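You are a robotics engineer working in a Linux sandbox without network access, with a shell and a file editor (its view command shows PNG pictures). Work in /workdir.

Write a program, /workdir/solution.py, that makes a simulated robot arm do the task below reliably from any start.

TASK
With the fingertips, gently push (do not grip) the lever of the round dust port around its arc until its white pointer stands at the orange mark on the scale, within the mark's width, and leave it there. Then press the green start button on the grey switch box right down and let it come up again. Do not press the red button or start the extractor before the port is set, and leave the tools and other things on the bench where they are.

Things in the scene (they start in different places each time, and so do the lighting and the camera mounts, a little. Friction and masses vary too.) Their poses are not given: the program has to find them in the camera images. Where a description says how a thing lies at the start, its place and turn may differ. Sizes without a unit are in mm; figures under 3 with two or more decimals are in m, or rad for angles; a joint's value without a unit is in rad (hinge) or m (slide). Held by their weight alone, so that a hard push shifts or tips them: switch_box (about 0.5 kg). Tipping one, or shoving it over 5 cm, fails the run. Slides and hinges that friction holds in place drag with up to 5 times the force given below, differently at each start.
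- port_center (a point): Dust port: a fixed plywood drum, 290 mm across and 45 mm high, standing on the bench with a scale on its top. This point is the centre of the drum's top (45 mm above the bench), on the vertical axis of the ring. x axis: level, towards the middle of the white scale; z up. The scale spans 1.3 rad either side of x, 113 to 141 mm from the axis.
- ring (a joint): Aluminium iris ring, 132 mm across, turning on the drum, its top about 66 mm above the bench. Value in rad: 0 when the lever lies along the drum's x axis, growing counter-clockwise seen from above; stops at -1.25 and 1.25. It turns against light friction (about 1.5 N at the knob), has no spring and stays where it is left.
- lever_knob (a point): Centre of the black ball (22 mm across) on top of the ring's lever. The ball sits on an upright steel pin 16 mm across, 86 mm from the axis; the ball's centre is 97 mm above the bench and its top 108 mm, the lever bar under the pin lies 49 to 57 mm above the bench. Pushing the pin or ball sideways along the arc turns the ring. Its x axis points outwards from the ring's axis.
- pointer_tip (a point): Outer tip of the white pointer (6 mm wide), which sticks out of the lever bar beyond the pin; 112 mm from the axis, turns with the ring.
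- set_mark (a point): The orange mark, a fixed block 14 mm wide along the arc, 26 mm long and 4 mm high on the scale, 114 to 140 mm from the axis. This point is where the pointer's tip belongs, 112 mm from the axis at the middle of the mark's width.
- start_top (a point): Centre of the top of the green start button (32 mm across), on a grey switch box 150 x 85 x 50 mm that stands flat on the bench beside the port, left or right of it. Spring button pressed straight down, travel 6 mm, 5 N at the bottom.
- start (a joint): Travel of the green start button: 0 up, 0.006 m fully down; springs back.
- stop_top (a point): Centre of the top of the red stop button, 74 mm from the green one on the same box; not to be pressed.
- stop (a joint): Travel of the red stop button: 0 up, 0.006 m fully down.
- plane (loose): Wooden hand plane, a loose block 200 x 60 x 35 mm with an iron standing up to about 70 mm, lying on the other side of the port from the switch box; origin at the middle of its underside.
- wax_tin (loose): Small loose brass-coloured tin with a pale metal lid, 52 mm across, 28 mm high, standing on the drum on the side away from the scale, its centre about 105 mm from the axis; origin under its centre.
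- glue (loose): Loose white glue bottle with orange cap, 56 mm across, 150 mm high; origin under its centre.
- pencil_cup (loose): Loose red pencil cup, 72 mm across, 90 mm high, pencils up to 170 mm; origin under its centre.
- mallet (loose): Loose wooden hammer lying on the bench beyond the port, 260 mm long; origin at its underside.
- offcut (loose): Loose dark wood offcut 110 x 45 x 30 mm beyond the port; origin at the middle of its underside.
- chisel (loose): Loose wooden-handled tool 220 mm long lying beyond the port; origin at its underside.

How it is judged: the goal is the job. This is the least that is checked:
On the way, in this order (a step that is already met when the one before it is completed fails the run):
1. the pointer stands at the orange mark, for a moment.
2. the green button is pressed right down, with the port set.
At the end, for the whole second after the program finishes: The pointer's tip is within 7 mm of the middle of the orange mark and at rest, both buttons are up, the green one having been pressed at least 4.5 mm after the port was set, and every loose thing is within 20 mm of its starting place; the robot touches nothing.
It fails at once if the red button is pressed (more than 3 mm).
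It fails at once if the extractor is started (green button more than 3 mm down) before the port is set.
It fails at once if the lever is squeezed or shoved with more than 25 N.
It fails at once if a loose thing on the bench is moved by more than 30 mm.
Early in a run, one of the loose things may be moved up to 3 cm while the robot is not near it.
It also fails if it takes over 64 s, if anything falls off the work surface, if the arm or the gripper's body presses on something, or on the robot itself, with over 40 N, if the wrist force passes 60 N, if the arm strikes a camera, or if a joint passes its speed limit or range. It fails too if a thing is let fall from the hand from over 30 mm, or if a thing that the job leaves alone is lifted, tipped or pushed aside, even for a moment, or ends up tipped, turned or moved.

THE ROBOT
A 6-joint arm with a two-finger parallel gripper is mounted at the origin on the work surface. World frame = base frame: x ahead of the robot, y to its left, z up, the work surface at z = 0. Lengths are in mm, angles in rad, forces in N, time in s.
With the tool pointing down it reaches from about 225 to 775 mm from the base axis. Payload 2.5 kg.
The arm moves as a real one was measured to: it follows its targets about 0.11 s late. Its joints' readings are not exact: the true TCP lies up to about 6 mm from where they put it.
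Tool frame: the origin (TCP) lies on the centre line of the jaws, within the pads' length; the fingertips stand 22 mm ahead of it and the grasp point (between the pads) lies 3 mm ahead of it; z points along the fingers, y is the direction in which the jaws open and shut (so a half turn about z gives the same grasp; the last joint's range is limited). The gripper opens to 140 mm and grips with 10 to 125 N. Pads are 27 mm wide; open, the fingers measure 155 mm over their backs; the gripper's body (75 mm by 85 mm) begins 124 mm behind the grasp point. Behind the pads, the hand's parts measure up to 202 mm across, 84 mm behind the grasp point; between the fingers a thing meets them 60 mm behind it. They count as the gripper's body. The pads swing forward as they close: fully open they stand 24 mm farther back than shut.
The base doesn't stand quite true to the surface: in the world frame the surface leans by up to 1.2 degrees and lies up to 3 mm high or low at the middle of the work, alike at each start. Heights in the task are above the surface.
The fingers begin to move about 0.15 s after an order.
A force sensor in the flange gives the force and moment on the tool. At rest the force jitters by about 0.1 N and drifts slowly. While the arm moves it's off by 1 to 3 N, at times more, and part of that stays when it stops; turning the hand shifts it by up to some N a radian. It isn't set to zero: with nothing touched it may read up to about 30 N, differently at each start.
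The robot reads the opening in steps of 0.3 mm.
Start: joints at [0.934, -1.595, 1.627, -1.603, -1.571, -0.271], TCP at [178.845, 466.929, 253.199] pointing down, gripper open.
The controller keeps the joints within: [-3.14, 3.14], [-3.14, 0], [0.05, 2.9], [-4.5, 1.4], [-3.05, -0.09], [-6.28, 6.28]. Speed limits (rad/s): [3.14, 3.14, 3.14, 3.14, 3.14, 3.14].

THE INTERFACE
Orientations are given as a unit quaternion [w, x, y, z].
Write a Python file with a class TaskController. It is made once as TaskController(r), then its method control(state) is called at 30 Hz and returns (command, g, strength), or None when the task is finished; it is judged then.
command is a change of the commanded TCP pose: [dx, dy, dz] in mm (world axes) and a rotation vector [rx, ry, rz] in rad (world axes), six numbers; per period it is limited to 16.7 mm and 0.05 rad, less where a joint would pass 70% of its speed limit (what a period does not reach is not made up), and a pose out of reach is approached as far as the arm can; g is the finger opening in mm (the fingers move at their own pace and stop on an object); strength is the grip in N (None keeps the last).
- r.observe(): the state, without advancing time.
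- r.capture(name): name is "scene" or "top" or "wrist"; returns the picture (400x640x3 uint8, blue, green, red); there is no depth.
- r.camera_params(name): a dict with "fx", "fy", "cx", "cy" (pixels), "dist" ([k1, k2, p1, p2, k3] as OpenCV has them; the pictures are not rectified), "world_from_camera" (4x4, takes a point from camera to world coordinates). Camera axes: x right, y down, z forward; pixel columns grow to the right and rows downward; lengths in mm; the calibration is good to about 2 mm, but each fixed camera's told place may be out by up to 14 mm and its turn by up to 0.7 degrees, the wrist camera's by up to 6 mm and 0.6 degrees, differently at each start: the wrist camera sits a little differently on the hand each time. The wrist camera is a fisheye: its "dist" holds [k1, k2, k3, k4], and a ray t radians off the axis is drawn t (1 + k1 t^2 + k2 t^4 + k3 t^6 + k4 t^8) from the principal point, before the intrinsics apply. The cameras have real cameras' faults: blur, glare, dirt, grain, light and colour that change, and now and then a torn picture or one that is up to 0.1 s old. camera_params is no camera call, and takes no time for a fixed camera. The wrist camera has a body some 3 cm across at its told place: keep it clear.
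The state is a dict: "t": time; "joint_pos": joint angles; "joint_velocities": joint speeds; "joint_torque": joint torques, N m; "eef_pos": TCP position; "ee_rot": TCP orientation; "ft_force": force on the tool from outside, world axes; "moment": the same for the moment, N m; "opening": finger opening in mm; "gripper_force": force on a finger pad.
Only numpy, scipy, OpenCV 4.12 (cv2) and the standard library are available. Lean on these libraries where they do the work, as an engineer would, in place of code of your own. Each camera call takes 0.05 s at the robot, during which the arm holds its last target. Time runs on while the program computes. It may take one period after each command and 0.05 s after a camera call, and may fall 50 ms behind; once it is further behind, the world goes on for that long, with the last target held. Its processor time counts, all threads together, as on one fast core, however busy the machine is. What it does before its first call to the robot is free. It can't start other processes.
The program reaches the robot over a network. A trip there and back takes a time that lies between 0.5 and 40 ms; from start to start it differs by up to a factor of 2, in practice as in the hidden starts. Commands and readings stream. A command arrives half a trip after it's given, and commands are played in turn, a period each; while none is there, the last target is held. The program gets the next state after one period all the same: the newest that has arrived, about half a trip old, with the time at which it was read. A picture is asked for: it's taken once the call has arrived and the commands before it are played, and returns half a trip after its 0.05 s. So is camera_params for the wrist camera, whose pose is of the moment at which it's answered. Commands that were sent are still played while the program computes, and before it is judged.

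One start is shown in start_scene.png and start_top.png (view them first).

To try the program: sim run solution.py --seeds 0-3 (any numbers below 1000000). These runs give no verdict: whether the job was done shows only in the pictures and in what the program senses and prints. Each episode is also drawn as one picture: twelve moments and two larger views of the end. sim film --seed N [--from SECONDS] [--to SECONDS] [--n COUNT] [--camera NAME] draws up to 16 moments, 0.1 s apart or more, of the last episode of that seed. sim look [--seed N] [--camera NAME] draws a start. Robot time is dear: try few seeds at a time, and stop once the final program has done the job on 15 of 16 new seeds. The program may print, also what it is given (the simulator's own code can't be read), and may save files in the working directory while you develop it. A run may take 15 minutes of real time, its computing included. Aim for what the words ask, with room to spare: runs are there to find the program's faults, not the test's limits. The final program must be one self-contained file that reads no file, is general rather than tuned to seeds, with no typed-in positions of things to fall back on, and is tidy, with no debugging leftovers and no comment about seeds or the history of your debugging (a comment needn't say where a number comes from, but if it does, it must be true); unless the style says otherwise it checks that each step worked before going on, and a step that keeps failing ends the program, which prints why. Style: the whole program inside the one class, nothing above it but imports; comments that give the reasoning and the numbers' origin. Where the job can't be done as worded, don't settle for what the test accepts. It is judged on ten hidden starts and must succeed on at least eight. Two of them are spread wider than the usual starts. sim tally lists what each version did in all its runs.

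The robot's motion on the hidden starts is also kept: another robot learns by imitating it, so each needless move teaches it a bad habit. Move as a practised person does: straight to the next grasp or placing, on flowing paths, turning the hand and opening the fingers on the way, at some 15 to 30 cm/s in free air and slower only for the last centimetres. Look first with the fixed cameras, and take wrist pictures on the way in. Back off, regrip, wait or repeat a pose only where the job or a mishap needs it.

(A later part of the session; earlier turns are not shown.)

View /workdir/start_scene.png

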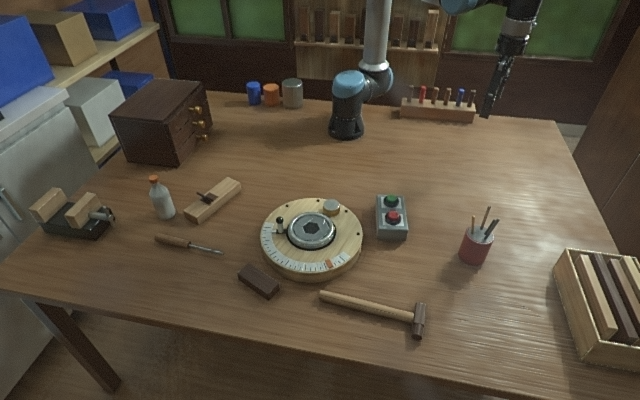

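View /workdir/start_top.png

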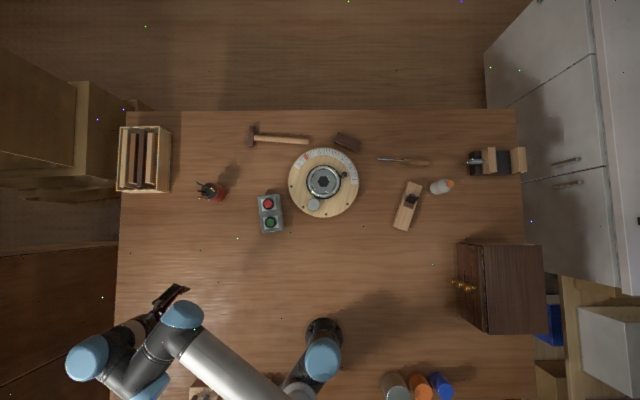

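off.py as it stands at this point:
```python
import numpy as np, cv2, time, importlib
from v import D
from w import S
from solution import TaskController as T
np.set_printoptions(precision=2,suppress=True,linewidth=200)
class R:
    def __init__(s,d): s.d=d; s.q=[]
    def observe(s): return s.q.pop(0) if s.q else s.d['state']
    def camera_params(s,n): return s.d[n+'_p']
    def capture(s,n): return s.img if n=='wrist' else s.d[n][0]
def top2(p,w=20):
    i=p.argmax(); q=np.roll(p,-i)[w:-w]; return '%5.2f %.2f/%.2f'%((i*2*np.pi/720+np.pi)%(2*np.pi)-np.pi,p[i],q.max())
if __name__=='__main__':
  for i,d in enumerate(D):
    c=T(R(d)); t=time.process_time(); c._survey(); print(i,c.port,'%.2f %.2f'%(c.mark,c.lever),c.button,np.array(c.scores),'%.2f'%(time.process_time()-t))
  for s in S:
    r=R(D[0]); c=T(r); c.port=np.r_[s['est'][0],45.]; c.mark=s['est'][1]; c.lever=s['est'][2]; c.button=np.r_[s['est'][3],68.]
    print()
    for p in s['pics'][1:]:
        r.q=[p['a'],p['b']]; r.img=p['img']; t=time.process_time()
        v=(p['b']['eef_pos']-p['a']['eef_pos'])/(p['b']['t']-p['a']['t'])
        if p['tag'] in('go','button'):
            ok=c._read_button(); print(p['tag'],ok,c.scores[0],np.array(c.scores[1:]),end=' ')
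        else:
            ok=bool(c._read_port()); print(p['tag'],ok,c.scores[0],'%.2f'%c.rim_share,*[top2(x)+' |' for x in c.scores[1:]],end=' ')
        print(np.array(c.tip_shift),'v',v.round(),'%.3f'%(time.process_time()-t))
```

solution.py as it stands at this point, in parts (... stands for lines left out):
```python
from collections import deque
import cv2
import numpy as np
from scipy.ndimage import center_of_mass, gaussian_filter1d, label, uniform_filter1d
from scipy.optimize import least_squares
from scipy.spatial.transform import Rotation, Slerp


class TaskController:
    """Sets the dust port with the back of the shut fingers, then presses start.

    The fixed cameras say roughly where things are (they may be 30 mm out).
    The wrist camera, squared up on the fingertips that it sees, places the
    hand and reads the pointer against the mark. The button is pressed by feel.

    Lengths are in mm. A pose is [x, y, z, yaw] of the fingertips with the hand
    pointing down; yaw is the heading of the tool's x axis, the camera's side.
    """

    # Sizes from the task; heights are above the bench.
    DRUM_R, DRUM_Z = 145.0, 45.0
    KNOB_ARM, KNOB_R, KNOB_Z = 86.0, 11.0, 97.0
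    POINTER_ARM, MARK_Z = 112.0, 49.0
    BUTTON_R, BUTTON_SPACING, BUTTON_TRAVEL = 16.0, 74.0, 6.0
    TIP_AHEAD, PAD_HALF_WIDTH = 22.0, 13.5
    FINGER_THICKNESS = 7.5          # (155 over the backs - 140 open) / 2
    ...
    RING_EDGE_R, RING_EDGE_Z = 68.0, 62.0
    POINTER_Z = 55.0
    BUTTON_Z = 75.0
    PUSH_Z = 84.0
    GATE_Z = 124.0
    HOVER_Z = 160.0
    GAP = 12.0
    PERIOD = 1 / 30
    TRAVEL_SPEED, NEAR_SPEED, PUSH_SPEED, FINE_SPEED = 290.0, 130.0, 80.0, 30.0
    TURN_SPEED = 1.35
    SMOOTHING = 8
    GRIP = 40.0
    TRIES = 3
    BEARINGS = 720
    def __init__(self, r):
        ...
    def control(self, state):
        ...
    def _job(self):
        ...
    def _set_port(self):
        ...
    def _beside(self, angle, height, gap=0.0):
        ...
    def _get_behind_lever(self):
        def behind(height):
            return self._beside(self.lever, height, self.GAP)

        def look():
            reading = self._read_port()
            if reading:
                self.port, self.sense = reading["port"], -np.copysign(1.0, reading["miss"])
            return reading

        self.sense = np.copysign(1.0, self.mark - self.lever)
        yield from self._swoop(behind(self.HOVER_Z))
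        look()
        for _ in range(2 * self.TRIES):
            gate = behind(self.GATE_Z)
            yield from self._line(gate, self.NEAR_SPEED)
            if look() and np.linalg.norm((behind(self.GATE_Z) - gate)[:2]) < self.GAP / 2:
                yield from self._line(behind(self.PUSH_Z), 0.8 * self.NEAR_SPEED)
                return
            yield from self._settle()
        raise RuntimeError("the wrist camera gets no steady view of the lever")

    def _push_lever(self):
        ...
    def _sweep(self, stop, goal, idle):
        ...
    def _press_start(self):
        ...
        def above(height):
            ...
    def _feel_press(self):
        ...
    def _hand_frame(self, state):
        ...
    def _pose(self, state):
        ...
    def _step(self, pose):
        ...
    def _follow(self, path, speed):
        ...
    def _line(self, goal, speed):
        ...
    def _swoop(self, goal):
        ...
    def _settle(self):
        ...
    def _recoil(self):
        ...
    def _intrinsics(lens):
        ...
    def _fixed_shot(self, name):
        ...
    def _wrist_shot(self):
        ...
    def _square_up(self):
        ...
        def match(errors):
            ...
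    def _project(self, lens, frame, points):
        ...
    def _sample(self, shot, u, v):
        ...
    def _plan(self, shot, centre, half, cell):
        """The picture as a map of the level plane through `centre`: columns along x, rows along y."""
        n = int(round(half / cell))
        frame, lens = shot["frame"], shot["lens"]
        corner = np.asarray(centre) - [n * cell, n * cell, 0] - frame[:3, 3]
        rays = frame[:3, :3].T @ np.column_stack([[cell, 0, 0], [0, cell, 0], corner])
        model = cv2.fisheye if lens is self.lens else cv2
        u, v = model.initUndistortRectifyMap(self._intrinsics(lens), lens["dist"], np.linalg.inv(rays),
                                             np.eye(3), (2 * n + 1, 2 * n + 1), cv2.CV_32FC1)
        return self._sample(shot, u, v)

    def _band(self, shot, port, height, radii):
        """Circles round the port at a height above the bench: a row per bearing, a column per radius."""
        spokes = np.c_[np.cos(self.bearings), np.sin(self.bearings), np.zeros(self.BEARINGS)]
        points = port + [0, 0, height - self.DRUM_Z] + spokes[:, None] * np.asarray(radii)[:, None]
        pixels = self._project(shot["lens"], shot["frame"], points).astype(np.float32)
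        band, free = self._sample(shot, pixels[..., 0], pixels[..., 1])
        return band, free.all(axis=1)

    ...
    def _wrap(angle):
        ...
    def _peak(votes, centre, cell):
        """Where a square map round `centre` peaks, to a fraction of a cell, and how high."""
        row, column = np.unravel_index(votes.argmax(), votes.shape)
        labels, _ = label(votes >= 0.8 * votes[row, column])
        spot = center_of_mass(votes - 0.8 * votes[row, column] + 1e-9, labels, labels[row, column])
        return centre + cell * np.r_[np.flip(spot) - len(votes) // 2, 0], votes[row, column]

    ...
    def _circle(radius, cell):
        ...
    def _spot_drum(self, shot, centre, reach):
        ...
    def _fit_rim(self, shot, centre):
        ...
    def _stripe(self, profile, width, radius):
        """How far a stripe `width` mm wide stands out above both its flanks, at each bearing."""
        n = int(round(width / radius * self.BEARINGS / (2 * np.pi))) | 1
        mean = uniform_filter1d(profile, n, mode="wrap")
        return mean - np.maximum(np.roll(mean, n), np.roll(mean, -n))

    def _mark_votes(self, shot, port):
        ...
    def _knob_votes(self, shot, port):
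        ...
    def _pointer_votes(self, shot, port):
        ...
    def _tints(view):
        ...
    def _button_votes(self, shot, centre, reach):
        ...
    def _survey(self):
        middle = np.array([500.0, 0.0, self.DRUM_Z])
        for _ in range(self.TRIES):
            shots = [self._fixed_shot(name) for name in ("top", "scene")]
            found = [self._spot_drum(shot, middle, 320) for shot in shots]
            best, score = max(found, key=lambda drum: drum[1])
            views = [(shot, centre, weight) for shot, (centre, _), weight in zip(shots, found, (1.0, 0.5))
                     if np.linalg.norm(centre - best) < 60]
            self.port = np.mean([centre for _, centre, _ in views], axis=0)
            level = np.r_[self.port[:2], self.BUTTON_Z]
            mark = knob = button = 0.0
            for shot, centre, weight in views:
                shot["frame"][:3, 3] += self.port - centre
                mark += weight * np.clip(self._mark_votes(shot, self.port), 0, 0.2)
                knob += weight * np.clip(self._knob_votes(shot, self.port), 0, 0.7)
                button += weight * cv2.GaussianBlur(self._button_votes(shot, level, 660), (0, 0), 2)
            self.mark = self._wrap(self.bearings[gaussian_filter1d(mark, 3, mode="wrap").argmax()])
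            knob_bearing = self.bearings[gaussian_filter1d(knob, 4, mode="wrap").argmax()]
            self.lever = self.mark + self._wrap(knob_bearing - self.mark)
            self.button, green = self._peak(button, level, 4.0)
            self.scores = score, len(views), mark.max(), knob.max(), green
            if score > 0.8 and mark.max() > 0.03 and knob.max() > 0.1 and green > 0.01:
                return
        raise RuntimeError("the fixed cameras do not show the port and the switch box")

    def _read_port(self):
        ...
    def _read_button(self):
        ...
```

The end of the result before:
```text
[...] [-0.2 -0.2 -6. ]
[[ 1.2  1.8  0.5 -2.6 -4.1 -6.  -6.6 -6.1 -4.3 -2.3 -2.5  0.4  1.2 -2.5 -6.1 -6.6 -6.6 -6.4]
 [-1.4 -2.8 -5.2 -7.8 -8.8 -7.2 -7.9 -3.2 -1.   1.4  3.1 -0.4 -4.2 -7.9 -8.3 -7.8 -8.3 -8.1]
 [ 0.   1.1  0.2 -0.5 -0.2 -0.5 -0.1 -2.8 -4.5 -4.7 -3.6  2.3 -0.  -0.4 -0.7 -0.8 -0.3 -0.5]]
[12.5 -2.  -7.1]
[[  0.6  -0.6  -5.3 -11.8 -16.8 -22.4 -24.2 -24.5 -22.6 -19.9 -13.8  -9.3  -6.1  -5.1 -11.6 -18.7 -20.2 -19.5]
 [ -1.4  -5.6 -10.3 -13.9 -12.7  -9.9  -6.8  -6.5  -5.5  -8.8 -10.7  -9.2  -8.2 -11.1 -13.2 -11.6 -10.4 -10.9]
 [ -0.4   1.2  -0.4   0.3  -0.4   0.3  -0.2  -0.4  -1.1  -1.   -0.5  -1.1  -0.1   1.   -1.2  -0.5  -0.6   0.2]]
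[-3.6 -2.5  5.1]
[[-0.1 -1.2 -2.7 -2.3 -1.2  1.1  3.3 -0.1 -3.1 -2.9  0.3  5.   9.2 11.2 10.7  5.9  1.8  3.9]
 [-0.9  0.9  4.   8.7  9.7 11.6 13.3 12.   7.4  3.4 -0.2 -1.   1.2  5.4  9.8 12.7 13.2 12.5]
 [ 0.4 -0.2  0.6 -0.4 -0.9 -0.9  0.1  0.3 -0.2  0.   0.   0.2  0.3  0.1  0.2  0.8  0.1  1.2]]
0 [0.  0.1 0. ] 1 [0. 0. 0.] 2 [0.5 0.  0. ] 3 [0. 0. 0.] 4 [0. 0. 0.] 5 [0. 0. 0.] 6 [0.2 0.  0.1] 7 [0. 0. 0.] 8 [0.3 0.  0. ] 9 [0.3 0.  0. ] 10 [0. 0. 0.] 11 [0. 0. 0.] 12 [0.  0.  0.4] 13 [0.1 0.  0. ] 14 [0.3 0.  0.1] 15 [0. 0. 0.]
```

```bash
cd /workdir; python3 - <<'E'
import pickle,glob,numpy as np,cv2
np.set_printoptions(precision=1,suppress=True,linewidth=200)
for f in sorted(glob.glob('d/r_*.pkl')):
    d=pickle.load(open(f,'rb'));L=d['log']
    F=np.array([np.r_[s['ft_force'],c[3],c[2]/100] for s,c in L]); F0=np.r_[F[0,:3],0,0]
    print(F[0]); print(np.array([F[i:i+10].mean(0)-F0 for i in range(0,min(len(F),260),12)]).T)
E
```

```text
[ 1.1 -6.9 -3.2  1.2  2.3]
[[-1.1 -1.7 -3.7 -4.2 -5.9 -5.8 -7.6 -7.9 -7.9 -8.4 -8.5 -5.9 -2.2  0.4  0.7 -0.8 -1.2 -1.5 -1.3 -1.4 -1.  -1. ]
 [ 1.   0.3 -0.6  0.6  0.3  1.2  1.1  1.8  1.7  0.8 -3.9 -5.6 -5.7 -4.2 -2.7 -1.9 -0.1 -1.7 -0.8  0.  -0.5 -0.6]
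 [ 0.3 -1.1  0.1 -0.4  1.   0.5  1.4  0.2 -0.  -0.3  3.2  2.2  1.6  0.9 -0.4  0.1  0.1  0.6  1.3  0.9  0.4  0.3]
 [ 1.1  0.9  0.6  0.4  0.1 -0.2 -0.4 -0.4 -0.4 -0.3  0.1  0.5  0.8  1.1  1.1  1.   1.   1.   1.   1.   1.   1. ]
 [ 2.3  2.3  2.3  2.2  2.2  2.1  1.9  1.5  1.1  0.8  0.8  0.8  0.8  0.8  0.9  1.3  1.6  1.7  1.7  1.5  1.   0.8]]
[-5.5  3.7 -4.3  1.2  2.3]
[[-0.4 -0.2 -2.9 -2.1 -1.7 -0.7  0.8  0.6  0.6 -0.4 -7.8 -6.7 -4.2 -2.5 -1.3 -2.2 -1.4 -2.7 -1.8 -1.1 -1.2 -1. ]
 [ 0.9  0.2  1.8  2.2  3.3  3.3  3.8  4.2  4.7  4.8  2.8 -4.3 -6.4  1.2  1.7  3.2  1.5  1.2  0.6 -0.4 -0.4 -0.6]
 [-0.4 -0.7 -0.2 -0.2  0.1  0.5  0.9  0.5  0.9 -0.2  2.4 -1.3 -2.8 -2.8 -0.  -0.9  0.3 -1.2  0.9  0.3  0.9  0.5]
 [ 1.1  0.6  0.1 -0.4 -0.9 -1.3 -1.7 -1.8 -1.9 -1.7 -1.4 -1.  -0.9 -1.  -0.8 -0.4 -0.1  0.3  0.6  0.8  0.8  0.8]
 [ 2.3  2.3  2.3  2.2  2.2  2.1  1.9  1.5  1.   0.8  0.8  0.8  0.8  1.1  1.4  1.6  1.7  1.8  1.8  1.7  1.2  0.9]]
[-0.3 -0.1  6.   1.2  2.3]
[[-0.8 -0.8 -1.5 -2.9 -2.1  0.  -0.5 -0.2 -0.8 -5.5 -4.3 -1.5  0.3  1.5 -1.2 -1.3 -2.6 -2.1 -0.3 -0.6 -0.2 -0.1]
 [ 1.7  2.9  4.7  5.7  8.7 10.   9.7 10.4  9.8  4.2  0.7 -1.7 -3.3 -3.4  2.2  4.3  7.3  9.3 10.7 10.5 10.9 10.6]
 [-0.  -0.9 -0.4 -0.   0.1  0.2  0.1  0.2  0.3  3.5  4.5  4.6  3.9  2.3 -0.9  0.   0.2 -0.9  0.9  0.6  0.3  0.5]
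 [ 1.1  0.8  0.5  0.1 -0.2 -0.5 -0.6 -0.6 -0.5 -0.1  0.3  0.6  0.9  1.   0.9  0.4 -0.1 -0.4 -0.6 -0.6 -0.6 -0.6]
 [ 2.3  2.3  2.3  2.2  2.1  1.9  1.5  1.1  0.8  0.8  0.8  0.8  0.8  0.9  1.3  1.6  1.7  1.8  1.5  1.1  0.9  0.8]]
[ 2.6 12.4  7.1  1.2  2.3]
[[-0.8  0.3  1.   1.   2.3  3.8  4.4  4.2  4.6  4.5  1.6  0.6  0.3  0.2 -0.2  0.5  1.7  1.8  2.9  3.   2.9  3.9]
 [ 1.   1.4  1.4  1.6  3.2  1.5  1.3 -0.1 -0.3  0.8 -0.6  0.8 -0.2  0.  -1.3 -0.8  2.   2.6  0.4  2.2  1.   0.7]
 [ 0.4 -1.1 -0.1 -0.1 -0.7  0.4 -0.8  0.1  1.1  0.   1.1  1.6  0.6  0.9  0.6  0.1 -1.   0.4  0.7  0.9  0.6 -0. ]
 [ 1.1  0.7  0.3 -0.1 -0.5 -0.9 -1.2 -1.4 -1.5 -1.4 -1.1 -0.8 -0.4 -0.   0.3  0.3  0.2 -0.2 -0.7 -0.9 -0.9 -0.9]
 [ 2.3  2.3  2.3  2.3  2.2  2.1  2.   1.7  1.2  0.9  0.8  0.8  0.8  0.8  0.8  0.8  1.3  1.6  1.8  1.7  1.3  0.9]]
[-3.6 -2.5 -5.1  1.2  2.3]
[[-0.9 -1.2 -1.5 -2.6 -3.  -4.3 -5.2 -6.3 -6.8 -5.3 -3.5 -1.5 -0.6 -0.2 -0.5 -2.  -3.9 -5.4 -7.4 -6.6 -6.6 -5.5]
 [ 0.4  0.3 -1.4 -2.4 -3.  -1.3 -1.1 -1.  -1.3 -1.9 -1.9 -2.1 -0.9  0.5  3.   4.2  4.3  2.7  1.9  0.5 -1.3 -0.8]
 [-0.4  1.  -0.3 -0.3  0.4  0.9  1.1  0.  -0.7 -0.1  0.2  0.2 -0.3  0.2 -0.3 -0.3 -0.2 -0.6  0.1 -0.6 -0.1 -0.7]
 [ 1.1  0.8  0.4  0.1 -0.3 -0.7 -1.  -1.2 -1.  -0.4  0.1  0.7  1.2  1.7  2.3  2.8  3.4  3.9  4.4  5.   5.3  5. ]
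 [ 2.3  2.3  2.3  2.3  2.2  2.1  2.   1.8  1.6  1.5  1.5  1.5  1.5  1.4  1.4  1.4  1.3  1.3  1.3  1.2  1.2  1.2]]
```

```bash
cd /workdir; cat > solution.py <<'E'
from collections import deque

import cv2
import numpy as np
from scipy.ndimage import center_of_mass, gaussian_filter1d, label, uniform_filter1d
from scipy.optimize import least_squares
from scipy.spatial.transform import Rotation, Slerp


class TaskController:
    """Sets the dust port with the back of the shut fingers, then presses start.

    The fixed cameras say roughly where things are (their errors add up to some
    30 mm). The wrist camera, squared up on the pads that it sees, places the
    hand and reads the pointer against the mark. The button is pressed by feel.

    Lengths are in mm, angles in rad. A pose is [x, y, z, yaw] of the fingertips
    with the hand pointing down; yaw is the heading of the tool's x axis, the
    side the camera is on. A bearing is a world heading from the port's axis.
    The job is a generator that yields one command per period.
    """

    # Sizes from the task; heights are above the bench.
    DRUM_R, DRUM_Z = 145.0, 45.0
    KNOB_ARM, KNOB_R, KNOB_Z = 86.0, 11.0, 97.0
    POINTER_ARM, MARK_Z = 112.0, 49.0
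    BUTTON_R, BUTTON_SPACING = 16.0, 74.0
    TIP_AHEAD = 22.0
    FINGER_THICKNESS = 7.5      # (155 over the backs - 140 open) / 2

    # Sizes that the task leaves out.
    RING_EDGE_R, RING_EDGE_Z = 68.0, 62.0   # the ring's dark outline, judged from pictures
    POINTER_Z = 55.0            # the pointer sticks out of the bar, which lies at 49 to 57
    BUTTON_Z = 75.0             # trial presses met the top at 69 to 80, as the bench leans
    CAP_DEPTH = 9.0             # in those trials the caps looked this much lower than they felt

    # Fingertip heights at the lever.
    PUSH_Z = 84.0               # 13 below the ball's centre, 18 above the ring, 11 above the tin
    CLEAR_Z = 124.0             # 16 above the ball: the last chance to correct the aim
    HOVER_Z = 160.0             # where the first wrist picture is taken
    GAP = 13.0                  # left between finger and ball on the way down

    PERIOD = 1 / 30
    TRAVEL_SPEED, NEAR_SPEED, DOWN_SPEED = 290.0, 140.0, 105.0
    PUSH_SPEED, FINE_SPEED = 80.0, 30.0
    PRESS_SPEED = 14.0          # the button's stop is stiff: this keeps the peak under about 20 N
    TURN_SPEED = 1.35           # 90% of the 0.05 rad allowed per period
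    SMOOTHING = 8               # periods over which speed changes and corners are spread
    GRIP = 40.0                 # holds the empty fingers firmly together
    TRIES = 3
    BEARINGS = 720              # half a degree is 1 mm at the pointer's tip

    def __init__(self, r):
        cv2.setNumThreads(1)    # all threads' time counts, so more of them gain nothing
        self.r = r
        self.bearings = np.arange(self.BEARINGS) * 2 * np.pi / self.BEARINGS
        self.spokes = np.c_[np.cos(self.bearings), np.sin(self.bearings), np.zeros(self.BEARINGS)]

        self.state = r.observe()
        self.forces = deque([self.state["ft_force"]], 12)
        self.sent = self._pose(self._hand_frame(self.state), 0.0)
        self.trail = deque([self.sent] * self.SMOOTHING, self.SMOOTHING)
        # The camera's place on the hand is taken once, at rest, so that a
        # picture on the move costs one camera call and no second trip.
        self.lens = r.camera_params("wrist")
        self.mount = np.linalg.inv(self._hand_frame(self.state)) @ self.lens["world_from_camera"]

        self.port = self.button = None      # centres of the drum's top and the green cap's top
        self.mark = self.lever = None       # bearings
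        self.sense = None                   # +1 to push counter-clockwise, -1 clockwise
        self.script = self._job()

    def control(self, state):
        self.state = state
        self.forces.append(state["ft_force"])
        command = next(self.script, None)
        # The fingers shut on the way in and stay shut: nothing is gripped.
        return None if command is None else (command, 0.0, self.GRIP)

    # ---------------------------------------------------------------- the job

    def _job(self):
        try:
            self._survey()
            self._square_up()
            yield from self._set_port()
            yield from self._press_start()
        except RuntimeError as why:
            print("Stopped:", why)
            pose = self.trail[-1]
            yield from self._line(np.r_[pose[:2], max(pose[2], self.CLEAR_Z), pose[3]], self.NEAR_SPEED)
        yield from self._settle()

    def _set_port(self):
        self.sense = np.copysign(1.0, self.mark - self.lever)
        yield from self._swoop(self._beside(self.lever, self.HOVER_Z, self.GAP))
        self._find_lever()
        for _ in range(self.TRIES):
            yield from self._get_behind_lever()
            miss = yield from self._push_lever()
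            # Rising a little backwards takes the finger off the ball without rubbing it.
            yield from self._line(self._beside(self.trail[-1][3], self.CLEAR_Z + 12.0, 8.0), 170.0)
            if miss is not None and abs(miss) < 4.0:    # the mark reaches 7 mm either way
                print(f"Port set: the pointer is {abs(miss):.1f} mm from the middle of the mark.")
                return
        raise RuntimeError("the lever could not be pushed to the mark")

    def _beside(self, bearing, height, gap=0.0):
        """The pose that puts a finger's back `gap` behind the ball of a lever at `bearing`.

        The flat of the finger is square to the arc, so it pushes only along it,
        and the camera stands outside, over the pointer and the scale.
        """
        bearing = bearing - self.sense * gap / self.KNOB_ARM
        out = np.array([np.cos(bearing), np.sin(bearing)])
        along = self.sense * np.array([-out[1], out[0]])
        xy = self.port[:2] + self.KNOB_ARM * out - (self.KNOB_R + self.FINGER_THICKNESS) * along
        return np.r_[xy, self.port[2] - self.DRUM_Z + height, bearing]

    def _find_lever(self):
        """Updates the port, lever and mark from a wrist picture; says whether it could."""
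        seen = self._read_port()
        if seen:
            self.port, self.lever, self.mark = seen["port"], seen["lever"], seen["mark"]
            self.sense = np.copysign(1.0, self.mark - self.lever)
        return bool(seen)

    def _get_behind_lever(self):
        """Goes down behind the ball, but only once a fresh picture confirms the aim."""
        for _ in range(2 * self.TRIES):
            aim = self._beside(self.lever, self.CLEAR_Z, self.GAP)
            yield from self._line(aim, self.NEAR_SPEED)
            if self._find_lever():
                goal = self._beside(self.lever, self.PUSH_Z, self.GAP)
                if np.linalg.norm(goal[:2] - aim[:2]) < self.GAP / 2:
                    yield from self._line(goal, self.DOWN_SPEED)
                    return
            yield from self._settle()
        raise RuntimeError("the wrist camera gets no steady view of the lever")

    def _push_lever(self):
        """Pushes to the mark; returns how far short the pointer is, or None if that is unknown."""
        goal = self.mark
        if not (yield from self._sweep(goal - self.sense * 0.2, goal)):
            return None
        # Shortly before the end, see how far the pointer really leads the hand.
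        # An old picture shows the mark too far on, which would overshoot, so a
        # mark that seems to have moved (0.025 rad is 3 mm) gets a second look.
        seen = self._read_port()
        if not seen or abs(seen["mark"] - self.mark) > 0.025:
            seen = self._read_port()
        if seen and abs(seen["lead"]) < 0.12:
            self.mark = seen["mark"]
            goal = self.mark - seen["lead"]
        for _ in range(self.TRIES):
            if not (yield from self._sweep(goal, goal)):
                return None
            yield from self._settle()
            seen = self._read_port() or self._read_port()
            if not seen:
                return None
            self.lever, self.mark = seen["lever"], seen["mark"]
            short = self.sense * (self.mark - self.lever) * self.POINTER_ARM
            # A small shortfall is pushed on from here; an overshoot, or a ball
            # that is no longer at the finger, needs a new approach.
            if short < 2.5 or abs(seen["lead"]) > 0.15:
                break
            goal = self.trail[-1][3] + self.mark - self.lever
        return short

    def _sweep(self, stop, goal):
        """Follows the arc to `stop`, slowing towards `goal`; returns False if the lever jams."""
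        bearing = self.trail[-1][3]
        while (left := self.sense * (stop - bearing)) > 1e-6:
            speed = min(self.PUSH_SPEED, self.FINE_SPEED + 2.0 * abs(goal - bearing) * self.KNOB_ARM)
            bearing += self.sense * min(left, speed * self.PERIOD / self.KNOB_ARM)
            yield self._step(self._beside(bearing, self.PUSH_Z))
            # The reading drifts as the hand turns, so a jam is told by a sudden
            # rise: twice the ring's greatest drag (7.5 N) within 0.4 s.
            if np.linalg.norm(self.forces[-1] - self.forces[0]) > 15.0:
                print("The lever resists; backing off.")
                self.lever = self._halt()[3]
                return False
        self.lever = bearing
        return True

    def _press_start(self):
        # Turn only as far as needed for the camera to lead on the way over; that
        # also keeps the hand's wide side off the tall things beyond the box.
        east, north = (self.button - self.port)[:2]
        heading = np.arctan2(north, east)
        yaw = np.clip(self.trail[-1][3], heading - 0.8, heading + 0.8)

        def above(height):
            return np.r_[self.button + [0, 0, height], yaw]

        yield from self._swoop(above(80.0))
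        self._find_button()
        for _ in range(2 * self.TRIES):
            aim = above(42.0)
            yield from self._line(aim, self.NEAR_SPEED)
            if not self._find_button() or np.linalg.norm(self.button[:2] - aim[:2]) > self.BUTTON_R / 2:
                yield from self._settle()
                continue
            yield from self._line(above(7.0), self.DOWN_SPEED)
            pressed = yield from self._feel_press()
            yield from self._line(above(42.0), self.NEAR_SPEED)
            if pressed:
                print("Start button pressed to its stop and let go.")
                return
        raise RuntimeError("the green button could not be seen or did not feel like a button")

    def _feel_press(self):
        """Creeps down to a firm stop; says whether the button's spring was felt on the way."""
        idle = np.median(self.forces, axis=0)[2]
        pose, felt = self.trail[-1], []
        while pose[2] > self.button[2] - 22.0:
            pose = pose - [0, 0, self.PRESS_SPEED * self.PERIOD, 0]
            yield self._step(pose)
            felt.append((self.state["eef_pos"][2], self.state["ft_force"][2] - idle))
            if felt[-1][1] > 9.5:   # more than the spring's 5 N plus the sensor's 3 N of error
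                self._halt()
                height, force = (np.array(felt) - [felt[-1][0], 0]).T
                # The spring gives about 3 N in mid-stroke; the box or a collar would give none.
                stroke, free = force[(height > 1.5) & (height < 5.0)], force[(height > 7.0) & (height < 15.0)]
                return min(len(stroke), len(free)) > 0 and stroke.mean() - free.mean() > 1.3
        return False

    # ----------------------------------------------------------------- motion

    @staticmethod
    def _wrap(angle):
        return (angle + np.pi) % (2 * np.pi) - np.pi

    @staticmethod
    def _hand_frame(state):
        frame = np.eye(4)
        frame[:3, :3] = Rotation.from_quat(state["ee_rot"], scalar_first=True).as_matrix()
        frame[:3, 3] = state["eef_pos"]
        return frame

    def _pose(self, frame, near_yaw):
        yaw = near_yaw + self._wrap(np.arctan2(frame[1, 0], frame[0, 0]) - near_yaw)
        return np.r_[frame[:3, 3] + self.TIP_AHEAD * frame[:3, 2], yaw]

    def _step(self, pose):
        """The next command. It follows the running mean of the poses asked for, so that moves blend."""
        self.trail.append(pose)
        change = np.mean(self.trail, axis=0) - self.sent
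        # Inside the limits per period nothing is cut off, so `sent` stays the arm's true target.
        change /= max(1.0, np.linalg.norm(change[:3]) / 16.0, abs(change[3]) / 0.049)
        self.sent = self.sent + change
        return np.r_[change[:3], 0.0, 0.0, change[3]]

    def _follow(self, path, speed):
        """Runs through a row of poses at `speed`, or slower where the turning takes longer."""
        steps = np.diff(path, axis=0)
        spans = np.maximum(np.linalg.norm(steps[:, :3], axis=1) / speed, abs(steps[:, 3]) / self.TURN_SPEED)
        times = np.r_[0.0, np.cumsum(spans)]
        for t in np.linspace(0, times[-1], int(np.ceil(times[-1] / self.PERIOD)) + 1)[1:]:
            yield self._step(np.array([np.interp(t, times, axis) for axis in path.T]))

    def _line(self, goal, speed):
        yield from self._follow(np.array([self.trail[-1], goal]), speed)

    def _swoop(self, goal):
        """A Bezier curve that crosses the bench, turning the hand, and arrives from above."""
        start = self.trail[-1]
        corner = np.r_[goal[:2], max(start[2], goal[2] + 50.0), goal[3]]
        u = np.linspace(0, 1, 60)[:, None]
        path = (1 - u) ** 2 * start + 2 * u * (1 - u) * corner + u ** 2 * goal
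        left = np.linalg.norm(path[1:, :3] - goal[:3], axis=1)
        yield from self._follow(path, np.interp(left, [20, 100], [self.NEAR_SPEED, self.TRAVEL_SPEED]))

    def _settle(self):
        """Lets the running mean run out and the arm, which follows late, all but arrive."""
        for _ in range(self.SMOOTHING + 2):
            yield self._step(self.trail[-1])

    def _halt(self):
        """Takes the target back to where the hand is, so that a contact force grows no further."""
        pose = self._pose(self._hand_frame(self.state), self.sent[3])
        self.trail.extend([pose] * self.SMOOTHING)
        return pose

    # ------------------------------------------------- pictures and geometry

    def _fixed_shot(self, name):
        lens = self.r.camera_params(name)
        return {"image": self.r.capture(name), "lens": lens, "frame": np.array(lens["world_from_camera"])}

    def _wrist_shot(self):
        """A wrist picture with the pose it was taken from: that of 0.05 s before the next reading."""
        before = self.r.observe()
        image = self.r.capture("wrist")
        after = self.r.observe()
        share = 1 - 0.05 / max(after["t"] - before["t"], 0.05)
        turns = Rotation.from_quat([before["ee_rot"], after["ee_rot"]], scalar_first=True)
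        hand = self._hand_frame({"eef_pos": (1 - share) * before["eef_pos"] + share * after["eef_pos"],
                                 "ee_rot": Slerp([0, 1], turns)(share).as_quat(scalar_first=True)})
        return {"image": image, "lens": self.lens, "frame": hand @ self.mount,
                "yaw": self._pose(hand, self.sent[3])[3]}

    @staticmethod
    def _intrinsics(lens):
        return np.array([[lens["fx"], 0, lens["cx"]], [0, lens["fy"], lens["cy"]], [0, 0, 1]])

    def _project(self, lens, frame, points):
        seen = ((points - frame[:3, 3]) @ frame[:3, :3]).reshape(-1, 1, 3)
        if lens is self.lens:
            pixels = cv2.fisheye.distortPoints(seen[..., :2] / seen[..., 2:], self._intrinsics(lens), lens["dist"])
        else:
            pixels = cv2.projectPoints(seen, np.zeros(3), np.zeros(3), self._intrinsics(lens), lens["dist"])[0]
        return pixels.reshape(*points.shape[:-1], 2).astype(np.float32)

    def _sample(self, shot, u, v):
        """The colours at pixels (u, v), and which of them the hand does not hide."""
        view = cv2.remap(shot["image"], u, v, cv2.INTER_LINEAR, borderMode=cv2.BORDER_REPLICATE)
        # In wrist pictures the shut hand fills a wedge whose tip is just below the centre.
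        free = v < 218 + 0.75 * abs(u - 320) if shot["lens"] is self.lens else np.ones(u.shape, bool)
        return view.astype(np.float32) + 10, free   # the offset tames ratios in dark, grainy places

    def _plan(self, shot, centre, reach, cell):
        """The picture as a map of the level plane through `centre`: columns along x, rows along y."""
        n = int(round(reach / cell))
        frame, lens = shot["frame"], shot["lens"]
        corner = centre - [n * cell, n * cell, 0] - frame[:3, 3]
        ray_from_cell = frame[:3, :3].T @ np.column_stack([[cell, 0, 0], [0, cell, 0], corner])
        model = cv2.fisheye if lens is self.lens else cv2
        u, v = model.initUndistortRectifyMap(self._intrinsics(lens), lens["dist"], np.linalg.inv(ray_from_cell),
                                             np.eye(3), (2 * n + 1, 2 * n + 1), cv2.CV_32FC1)
        return self._sample(shot, u, v)

    def _band(self, shot, port, height, radii):
        """Circles round the port at a height above the bench: a row per bearing, a column per radius."""
        points = port + [0, 0, height - self.DRUM_Z] + self.spokes[:, None] * np.asarray(radii)[:, None]
        pixels = self._project(shot["lens"], shot["frame"], points)
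        band, free = self._sample(shot, pixels[..., 0], pixels[..., 1])
        return band, free.all(axis=1)

    @staticmethod
    def _peak(votes, centre, cell):
        """Where a square map round `centre` peaks, to a fraction of a cell, and how high."""
        top = np.unravel_index(votes.argmax(), votes.shape)
        excess = votes - (votes[top] - 0.2 * abs(votes[top]) - 1e-6)
        patches, _ = label(excess > 0)
        spot = center_of_mass(excess, patches, patches[top])
        return centre + cell * np.r_[np.flip(spot) - len(votes) // 2, 0], votes[top]

    @staticmethod
    def _circle(radius, cell):
        """A thin ring kernel of unit weight, and the heading of each of its cells."""
        axis = np.arange(-int(radius / cell) - 3, int(radius / cell) + 4) * cell
        x, y = np.meshgrid(axis, axis)
        weight = np.exp(-((np.hypot(x, y) - radius) / cell) ** 2)
        return weight / weight.sum(), np.arctan2(y, x)

    @staticmethod
    def _rescale(shot, point, factor):
        """Slides a point along its line of sight: a thing that looks too big is nearer than supposed."""
        eye = shot["frame"][:3, 3]
        return eye + (point - eye) * factor

    # ------------------------------------------------------------- detectors

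    def _spot_drum(self, shot, centre, reach):
        """The drum's centre within `reach`, and a score of up to 2, from its rim and the ring's edge.

        Only the edges' directions count, not their strength, so glare and dim light matter little.
        """
        cell, margin, votes = 4.0, 40, 0.0
        for radius, height in ((self.DRUM_R, self.DRUM_Z), (self.RING_EDGE_R, self.RING_EDGE_Z)):
            view, free = self._plan(shot, centre + [0, 0, height - self.DRUM_Z], reach + margin * cell, cell)
            view = cv2.GaussianBlur(view, (0, 0), 0.8)
            gx, gy = cv2.Sobel(view, -1, 1, 0), cv2.Sobel(view, -1, 0, 1)
            power = (gx * gx + gy * gy).sum(axis=2)
            gain = free / (power + 4 * np.median(power) + 1)
            weight, heading = self._circle(radius, cell)
            votes = (votes + cv2.filter2D((gx * gx - gy * gy).sum(axis=2) * gain, -1, weight * np.cos(2 * heading))
                     + cv2.filter2D((2 * gx * gy).sum(axis=2) * gain, -1, weight * np.sin(2 * heading)))
        return self._peak(votes[margin:-margin, margin:-margin], centre, cell)

    def _fit_rim(self, shot, centre):
        """The drum's centre, height included, from a circle fitted to its rim; None if it fits badly."""
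        radii = self.DRUM_R + np.arange(-11.0, 12.0)
        band, free = self._band(shot, centre, self.DRUM_Z, radii)
        rows = np.flatnonzero(free)[::3]
        if len(rows) < 60:      # a quarter of the rim
            return None
        # In green, plywood and the white scale look alike and the bench is darker.
        green = uniform_filter1d(band[..., 1], 5, axis=0, mode="wrap")[rows]
        edge = radii[gaussian_filter1d(green, 1.2, axis=1, order=1).argmin(axis=1)]
        points = edge[:, None] * self.spokes[rows, :2]
        fit = least_squares(lambda c: np.linalg.norm(points - c[:2], axis=1) - c[2],
                            [0.0, 0.0, self.DRUM_R], loss="soft_l1", xtol=1e-4, max_nfev=15)
        if np.mean(abs(fit.fun) < 2.0) < 0.65:
            return None
        return self._rescale(shot, centre + [fit.x[0], fit.x[1], 0], self.DRUM_R / fit.x[2])

    def _stripe(self, profile, width, radius):
        """How far a stripe `width` mm wide stands out above both its flanks, at each bearing."""
        n = int(round(width / radius * self.BEARINGS / (2 * np.pi))) | 1
        mean = uniform_filter1d(profile, n, mode="wrap")
        return mean - np.maximum(np.roll(mean, n), np.roll(mean, -n))

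    def _mark_votes(self, shot, port):
        """An orange stripe, 14 mm wide, across the scale."""
        band, _ = self._band(shot, port, self.MARK_Z, range(118, 137, 2))
        blue, green, red = band.mean(axis=1).T
        return self._stripe((1.5 * red - green - 0.5 * blue) / (red + green + blue), 14.0, 127.0)

    def _knob_votes(self, shot, port):
        """A dark spot as wide as the ball, on the ball's arc."""
        band, _ = self._band(shot, port, self.KNOB_Z, range(80, 93, 3))
        return self._stripe(-np.log(band.mean(axis=(1, 2))), 2 * self.KNOB_R, self.KNOB_ARM)

    def _pointer_votes(self, shot, port):
        """A bright stripe, 6 mm wide; white stands out from plywood best in blue."""
        band, _ = self._band(shot, port, self.POINTER_Z, range(102, 110))
        return self._stripe(np.log(band[..., 0].mean(axis=1)), 6.0, 106.0)

    def _pick(self, votes, expected, yaw):
        """The bearing that clearly wins the votes in a wrist picture, or None.

        The hand hides the port's far side, where the tin is, so only 1.3 rad either side of
        the camera count; a winner far from the expected bearing needs three times the votes.
        """
        if abs(expected - yaw) > 1.2:
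            return None
        offset = self._wrap(self.bearings - expected)
        votes = votes * (1 + 2 * np.exp(-(offset / 0.3) ** 2)) / 3 * (abs(self._wrap(self.bearings - yaw)) < 1.3)
        best = votes.argmax()
        rival = votes[abs(offset - offset[best]) > 0.12].max()
        return expected + offset[best] if votes[best] > max(0.03, 1.5 * rival) else None

    @staticmethod
    def _tints(view):
        """How green and how red each place is, whatever its brightness."""
        blue, green, red = np.moveaxis(view / view.sum(axis=2, keepdims=True), 2, 0)
        return green - (red + blue) / 2, red - np.maximum(green, blue)

    def _button_votes(self, shot, centre, reach, cell):
        """A map of green spots of a button's size that have a red one at the buttons' spacing."""
        green, red = (cv2.GaussianBlur(tint, (0, 0), 8 / cell) - cv2.GaussianBlur(tint, (0, 0), 24 / cell)
                      for tint in self._tints(self._plan(shot, centre, reach, cell)[0]))
        ring = self._circle(self.BUTTON_SPACING, cell)[0]
        partner = cv2.dilate(red, np.uint8(ring > 0.2 * ring.max()))
        # The blur lets the two cameras' votes meet although they disagree by some millimetres.
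        return cv2.GaussianBlur(np.clip(np.minimum(green, partner), 0, None), (0, 0), 8 / cell)

    # --------------------------------------------------------------- looking

    def _survey(self):
        """Finds port, mark, lever and green button roughly, with both fixed cameras voting."""
        reachable = np.array([500.0, 0.0, self.DRUM_Z])     # the middle of the arm's reach, straight ahead
        for _ in range(self.TRIES):
            shots = [self._fixed_shot(name) for name in ("top", "scene")]
            drums = [self._spot_drum(shot, reachable, 320) for shot in shots]
            best, roundness = max(drums, key=lambda drum: drum[1])
            # The slanting view suffers more from glare and hidden things, so it counts half.
            # Two cameras, each 30 mm out at worst, cannot disagree by more than 60 mm.
            views = [(shot, centre, weight) for shot, (centre, _), weight in zip(shots, drums, (1.0, 0.5))
                     if np.linalg.norm(centre - best) < 60]
            self.port = np.mean([centre for _, centre, _ in views], axis=0)
            level = np.r_[self.port[:2], self.BUTTON_Z]
            marks = knobs = buttons = 0.0
            for shot, centre, weight in views:
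                shot["frame"][:3, 3] += self.port - centre      # makes the cameras agree on the drum
                # Votes are capped at what a clear view gives, so that no single fault can outvote one.
                marks += weight * np.clip(self._mark_votes(shot, self.port), 0, 0.2)
                knobs += weight * np.clip(self._knob_votes(shot, self.port), 0, 0.7)
                buttons += weight * self._button_votes(shot, level, 660, 4.0)
            mark, knob = (self.bearings[gaussian_filter1d(votes, 4, mode="wrap").argmax()]
                          for votes in (marks, knobs))
            # The ring's whole range is 2.5 rad, so the short way round is the right one.
            self.mark = self._wrap(mark)
            self.lever = self.mark + self._wrap(knob - mark)
            self.button, greenness = self._peak(buttons, level, 4.0)
            # Each floor is at most about half the weakest score seen in trial pictures.
            if roundness > 0.8 and marks.max() > 0.04 and knobs.max() > 0.15 and greenness > 0.015:
                return
        raise RuntimeError("the fixed cameras do not show the port and the switch box")

    def _square_up(self):
        """Corrects the wrist camera's told place (up to 6 mm and 0.6 degrees out) on the open pads.

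        The pads are about as far from the camera as the things to be touched,
        so a plain shift makes up for the error in its turn as well.
        """
        # Open pads stand 24 mm farther back than shut; in pictures they look 25 mm wide.
        x, y, z = 12.5, self.state["opening"] / 2, self.TIP_AHEAD - 24.0
        back = y + self.FINGER_THICKNESS
        outline = np.array([[x, back, z - 40], [x, back, z], [x, y, z], [-x, y, z], [-x, y, z - 30]])
        points, outwards = [], []
        for side in (1, -1):
            corners = outline * [1, side, 1]
            pixels = self._project(self.lens, self.mount, corners)
            for a, b, along in zip(corners, corners[1:], np.diff(pixels, axis=0)):
                points.extend(np.linspace(a, b, 8)[1:-1])
                outwards.extend(6 * [side * np.array([-along[1], along[0]]) / np.linalg.norm(along)])

        def match(slopes, shifts):
            """The shift that puts most of the outline on edges from dark pad to lighter bench."""
            pixels = self._project(self.lens, self.mount, np.array(points) - shifts[:, None])
            rise = (cv2.remap(slopes, pixels, None, cv2.INTER_LINEAR) * outwards).sum(axis=2)
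            scores = np.tanh(rise / 0.05).mean(axis=1)
            return shifts[scores.argmax()], scores.max()

        previous = None
        for _ in range(self.TRIES + 1):
            grey = cv2.cvtColor(self.r.capture("wrist"), cv2.COLOR_BGR2GRAY)
            grey = cv2.GaussianBlur(cv2.log(np.float32(grey) + 20), (0, 0), 1.0)
            slopes = cv2.merge([cv2.Sobel(grey, -1, 1, 0), cv2.Sobel(grey, -1, 0, 1)]) / 8
            rough, _ = match(slopes, np.mgrid[-10.5:11:1.5, -10.5:11:1.5, -6:7:3].reshape(3, -1).T)
            shift, score = match(slopes, rough + np.mgrid[-1:1.1:0.5, -1:1.1:0.5, -2:3].reshape(3, -1).T)
            if score > 0.45:
                # Two pictures must agree, since one may be torn.
                if previous is not None and np.linalg.norm((shift - previous)[:2]) < 2.0:
                    self.mount[:3, 3] += (shift + previous) / 2
                    return
                previous = shift
        print("The pads are not seen clearly; using the wrist camera's told place, which GAP allows for.")

    def _read_port(self):
        """From one wrist picture: the port, the bearings of lever and mark, and the lever's lead on the hand."""
        shot = self._wrist_shot()
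        port = self._fit_rim(shot, self._spot_drum(shot, self.port, 44)[0])
        if port is None:
            return None
        lever = self._pick(self._pointer_votes(shot, port), shot["yaw"], shot["yaw"])
        if lever is None:
            return None
        # The mark does not move: while it is out of sight, its last known bearing stands.
        mark = self._pick(self._mark_votes(shot, port), self.mark, shot["yaw"])
        return {"port": port, "lever": lever, "mark": self.mark if mark is None else mark,
                "lead": lever - shot["yaw"]}

    def _find_button(self):
        """Updates the green button's place from a wrist picture; says whether it could.

        The caps are found by their round edges, which works while the fingers hide a part.
        """
        shot = self._wrist_shot()
        cell, centre = 1.5, self.button - [0, 0, self.CAP_DEPTH]
        weight, heading = self._circle(self.BUTTON_R, cell)
        votes = []
        for tint in self._tints(self._plan(shot, centre, 132, cell)[0]):
            tint = cv2.GaussianBlur(tint, (0, 0), 1.0)
            votes.append(-cv2.filter2D(cv2.Sobel(tint, -1, 1, 0), -1, weight * np.cos(heading))
                         - cv2.filter2D(cv2.Sobel(tint, -1, 0, 1), -1, weight * np.sin(heading)))
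        green, _ = self._peak(votes[0][55:-55, 55:-55], centre, cell)   # within 50 mm of where it is expected
        red, _ = self._peak(votes[1], centre, cell)
        spacing = np.linalg.norm(red - green)
        if abs(spacing - self.BUTTON_SPACING) > 6.0:
            return False
        # The spacing gives the height too, but only to some 5 mm, so it is averaged with the last one.
        seen = self._rescale(shot, green, self.BUTTON_SPACING / spacing)
        self.button = np.r_[seen[:2], (seen[2] + self.CAP_DEPTH + self.button[2]) / 2]
        return True
E
cat > mkdev.sh <<'E'
sed 's/^class TaskController:/class Base:/' solution.py > dev.py
cat >> dev.py <<'X'

import pickle, time
OVERSHOOT=float("__OV__")
class Tap:
    def __init__(s,r): s.r=r; s.pics=[]; s.par={}
    def observe(s): return s.r.observe()
    def camera_params(s,n):
        s.par[n]=s.r.camera_params(n); return s.par[n]
    def capture(s,n):
        a=s.r.observe(); im=s.r.capture(n); s.pics.append(dict(name=n,img=im,a=a,b=s.r.observe())); return im
class TaskController(Base):
    def __init__(s,r):
        s.log=[]; s.reads=[]; s.ov=OVERSHOOT; super().__init__(Tap(r))
    def _wrist_shot(s):
        s.last=super()._wrist_shot(); return s.last
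    def _pick(s,v,e,y):
        x=super()._pick(v,e,y); s.pk.append(None if x is None else round(float(v[int(round(x/2/np.pi*720))%720]),2)); return x
    def _sweep(s,stop,goal):
        if stop==goal and s.ov: stop=goal=goal+s.ov; s.ov=0
        return (yield from super()._sweep(stop,goal))
    def _read_port(s):
        s.pk=[]; x=super()._read_port(); t=s.r.observe()['t']
        print('port %.2f'%t, x and (x['port'].round(1).tolist(),'miss %.1f lead %.3f mark %.3f'%((x['lever']-x['mark'])*112,x['lead'],x['mark'])),s.pk)
        s.reads.append(('port',s.last,x)); return x
    def _find_button(s):
        x=super()._find_button(); t=s.r.observe()['t']
        print('button %.2f'%t,x,s.button.round(1)); s.reads.append(('button',s.last,s.button.copy())); return x
    def _press_start(s):
        yield from super()._press_start()
        s.tend=s.state['t']; s.nend=len(s.log)
        s.reads.append(('x',s._wrist_shot(),None))
        yield from s._line(s.trail[-1]+[0,0,40,0],200)
        yield from s._swoop(s._beside(s.mark,150.,0)); yield from s._settle(); print('CHECK'); s._read_port()
    def control(s,st):
        c=super().control(st); s.log.append((st,s.sent.copy()))
        if c is None: pickle.dump(dict(log=s.log[:getattr(s,'nend',None)],pics=s.r.pics,par=s.r.par,reads=s.reads),open('d/r_%d.pkl'%time.time_ns(),'wb'))
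        return c
X
sed -i "s/__OV__/${1:-0}/" dev.py
E
cat > off3.py <<'E'
from off import *
import pickle,glob
for i,d in enumerate(D):
    c=T(R(d)); c._survey(); print(i,c.port,'%.2f %.2f'%(c.mark,c.lever),c.button)
for f in sorted(glob.glob('d/r_*.pkl')):
    d=pickle.load(open(f,'rb')); P=d['pics']
    dd={'state':d['log'][0][0],'top':[P[0]['img']],'scene':[P[1]['img']]}; dd.update({k+'_p':v for k,v in d['par'].items()})
    r=R(dd); c=T(r); c._survey(); r.img=P[2]['img']; c._square_up(); print('coarse %.3f %.3f'%(c.mark,c.lever),c.button)
    for p,(k,_,_) in zip(P[3:],d['reads']):
        r.q=[p['a'],p['b']]; r.img=p['img']; t=time.process_time()
        print('  ',{a:np.round(b,3).tolist() for a,b in (c._read_port() or {}).items()} if k=='port' else (c._find_button(),c.button),'%.3f'%(time.process_time()-t))
E
python3 off3.py
```

```text
0 [523.64  56.99  45.  ] 0.17 -1.14 [ 420.65 -320.75   75.  ]
1 [606.9   -2.49  45.  ] 1.07 -0.31 [537.9  408.27  75.  ]
2 [546.71  53.88  45.  ] -0.29 -1.17 [ 529.59 -378.66   75.  ]
3 [540.3  -3.4  45. ] 0.61 -0.38 [457.59 385.63  75.  ]
4 [501.46 113.93  45.  ] 0.19 -0.84 [ 528.27 -280.4    75.  ]
5 [508.14 -71.38  45.  ] -0.09 -0.94 [ 479.33 -393.49   75.  ]
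6 [482.36  36.41  45.  ] 0.29 -1.16 [ 526.74 -216.93   75.  ]
7 [546.84 150.38  45.  ] 0.81 -1.03 [450.08 409.12  75.  ]
8 [646.19 -68.03  45.  ] 1.01 -1.13 [ 513.68 -297.29   75.  ]
9 [502.72  72.    45.  ] 0.94 -0.45 [ 537.6  -210.78   75.  ]
10 [ 547.2  -119.51   45.  ] 0.29 -1.31 [ 502.09 -388.47   75.  ]
11 [ 455.98 -120.95   45.  ] -0.93 -1.69 [425.93 390.43  75.  ]
12 [482.47   0.18  45.  ] -0.20 -1.37 [ 558.44 -323.07   75.  ]
13 [492.51  89.46  45.  ] -0.03 -1.10 [ 430.27 -262.59   75.  ]
14 [467.47 -74.64  45.  ] 0.72 -0.69 [ 419.51 -359.76   75.  ]
15 [543.17 151.37  45.  ] -0.32 -1.42 [ 484.17 -345.35   75.  ]
coarse 1.073 -0.305 [537.88 408.18  75.  ]
   {'port': [603.021, -14.676, 42.313], 'lever': -0.279, 'mark': 1.073, 'lead': 0.132} 0.023
   {'port': [602.634, -14.669, 42.144], 'lever': -0.279, 'mark': 1.073, 'lead': 0.16} 0.017
   {'port': [601.275, -14.07, 44.06], 'lever': 0.681, 'mark': 1.073, 'lead': -0.006} 0.019
   {'port': [600.963, -14.232, 44.387], 'lever': 1.073, 'mark': 1.073, 'lead': -0.012} 0.019
   (True, array([532.67, 401.33,  75.48])) 0.012
   (True, array([532.3 , 400.53,  73.37])) 0.012
coarse -0.934 -1.693 [425.6  390.63  75.  ]
   {'port': [462.239, -120.018, 39.818], 'lever': -1.737, 'mark': -0.951, 'lead': 0.017} 0.020
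   {'port': [462.07, -119.105, 41.132], 'lever': -1.737, 'mark': -0.951, 'lead': 0.11} 0.019
   {'port': [463.566, -119.702, 40.597], 'lever': -1.388, 'mark': -0.951, 'lead': -0.049} 0.019
   {'port': [464.411, -119.526, 42.294], 'lever': -0.96, 'mark': -0.951, 'lead': -0.046} 0.020
   (True, array([436.97, 395.75,  80.46])) 0.011
   (True, array([437.09, 396.09,  79.56])) 0.011
coarse 0.942 -0.454 [ 537.82 -210.96   75.  ]
   {'port': [492.63, 74.834, 44.614], 'lever': -0.471, 'mark': 0.942, 'lead': 0.067} 0.017
   {'port': [492.961, 74.962, 44.249], 'lever': -0.471, 'mark': 0.942, 'lead': 0.126} 0.019
   {'port': [493.305, 76.08, 45.782], 'lever': 0.541, 'mark': 0.934, 'lead': -0.029} 0.019
   {'port': [493.153, 76.114, 46.028], 'lever': 0.942, 'mark': 0.942, 'lead': -0.026} 0.019
   (True, array([ 522.01, -211.06,   71.97])) 0.012
   (True, array([ 522.11, -210.23,   68.43])) 0.011
coarse 0.288 -1.309 [ 502.19 -388.5    75.  ]
   {'port': [548.109, -134.443, 41.113], 'lever': -1.335, 'mark': 0.288, 'lead': 0.048} 0.020
   {'port': [547.556, -133.874, 40.643], 'lever': -1.335, 'mark': 0.288, 'lead': 0.122} 0.019
   {'port': [546.669, -132.36, 42.639], 'lever': -0.105, 'mark': 0.297, 'lead': -0.013} 0.020
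   {'port': [546.017, -132.62, 43.229], 'lever': 0.297, 'mark': 0.297, 'lead': -0.01} 0.020
   (True, array([ 495.77, -406.34,   70.45])) 0.012
   (True, array([ 496.25, -406.53,   66.3 ])) 0.012
coarse 1.012 -1.126 [ 513.76 -298.17   75.  ]
   {'port': [639.941, -82.093, 41.396], 'lever': -1.134, 'mark': 1.012, 'lead': 0.068} 0.021
   {'port': [639.667, -81.681, 42.869], 'lever': -1.117, 'mark': 1.012, 'lead': 0.165} 0.019
   {} 0.019
   {'port': [639.968, -81.998, 42.375], 'lever': -1.117, 'mark': 1.012, 'lead': 0.156} 0.021
   {} 0.019
   {'port': [639.994, -81.857, 42.824], 'lever': -1.117, 'mark': 1.012, 'lead': 0.152} 0.018
   {} 0.018
```

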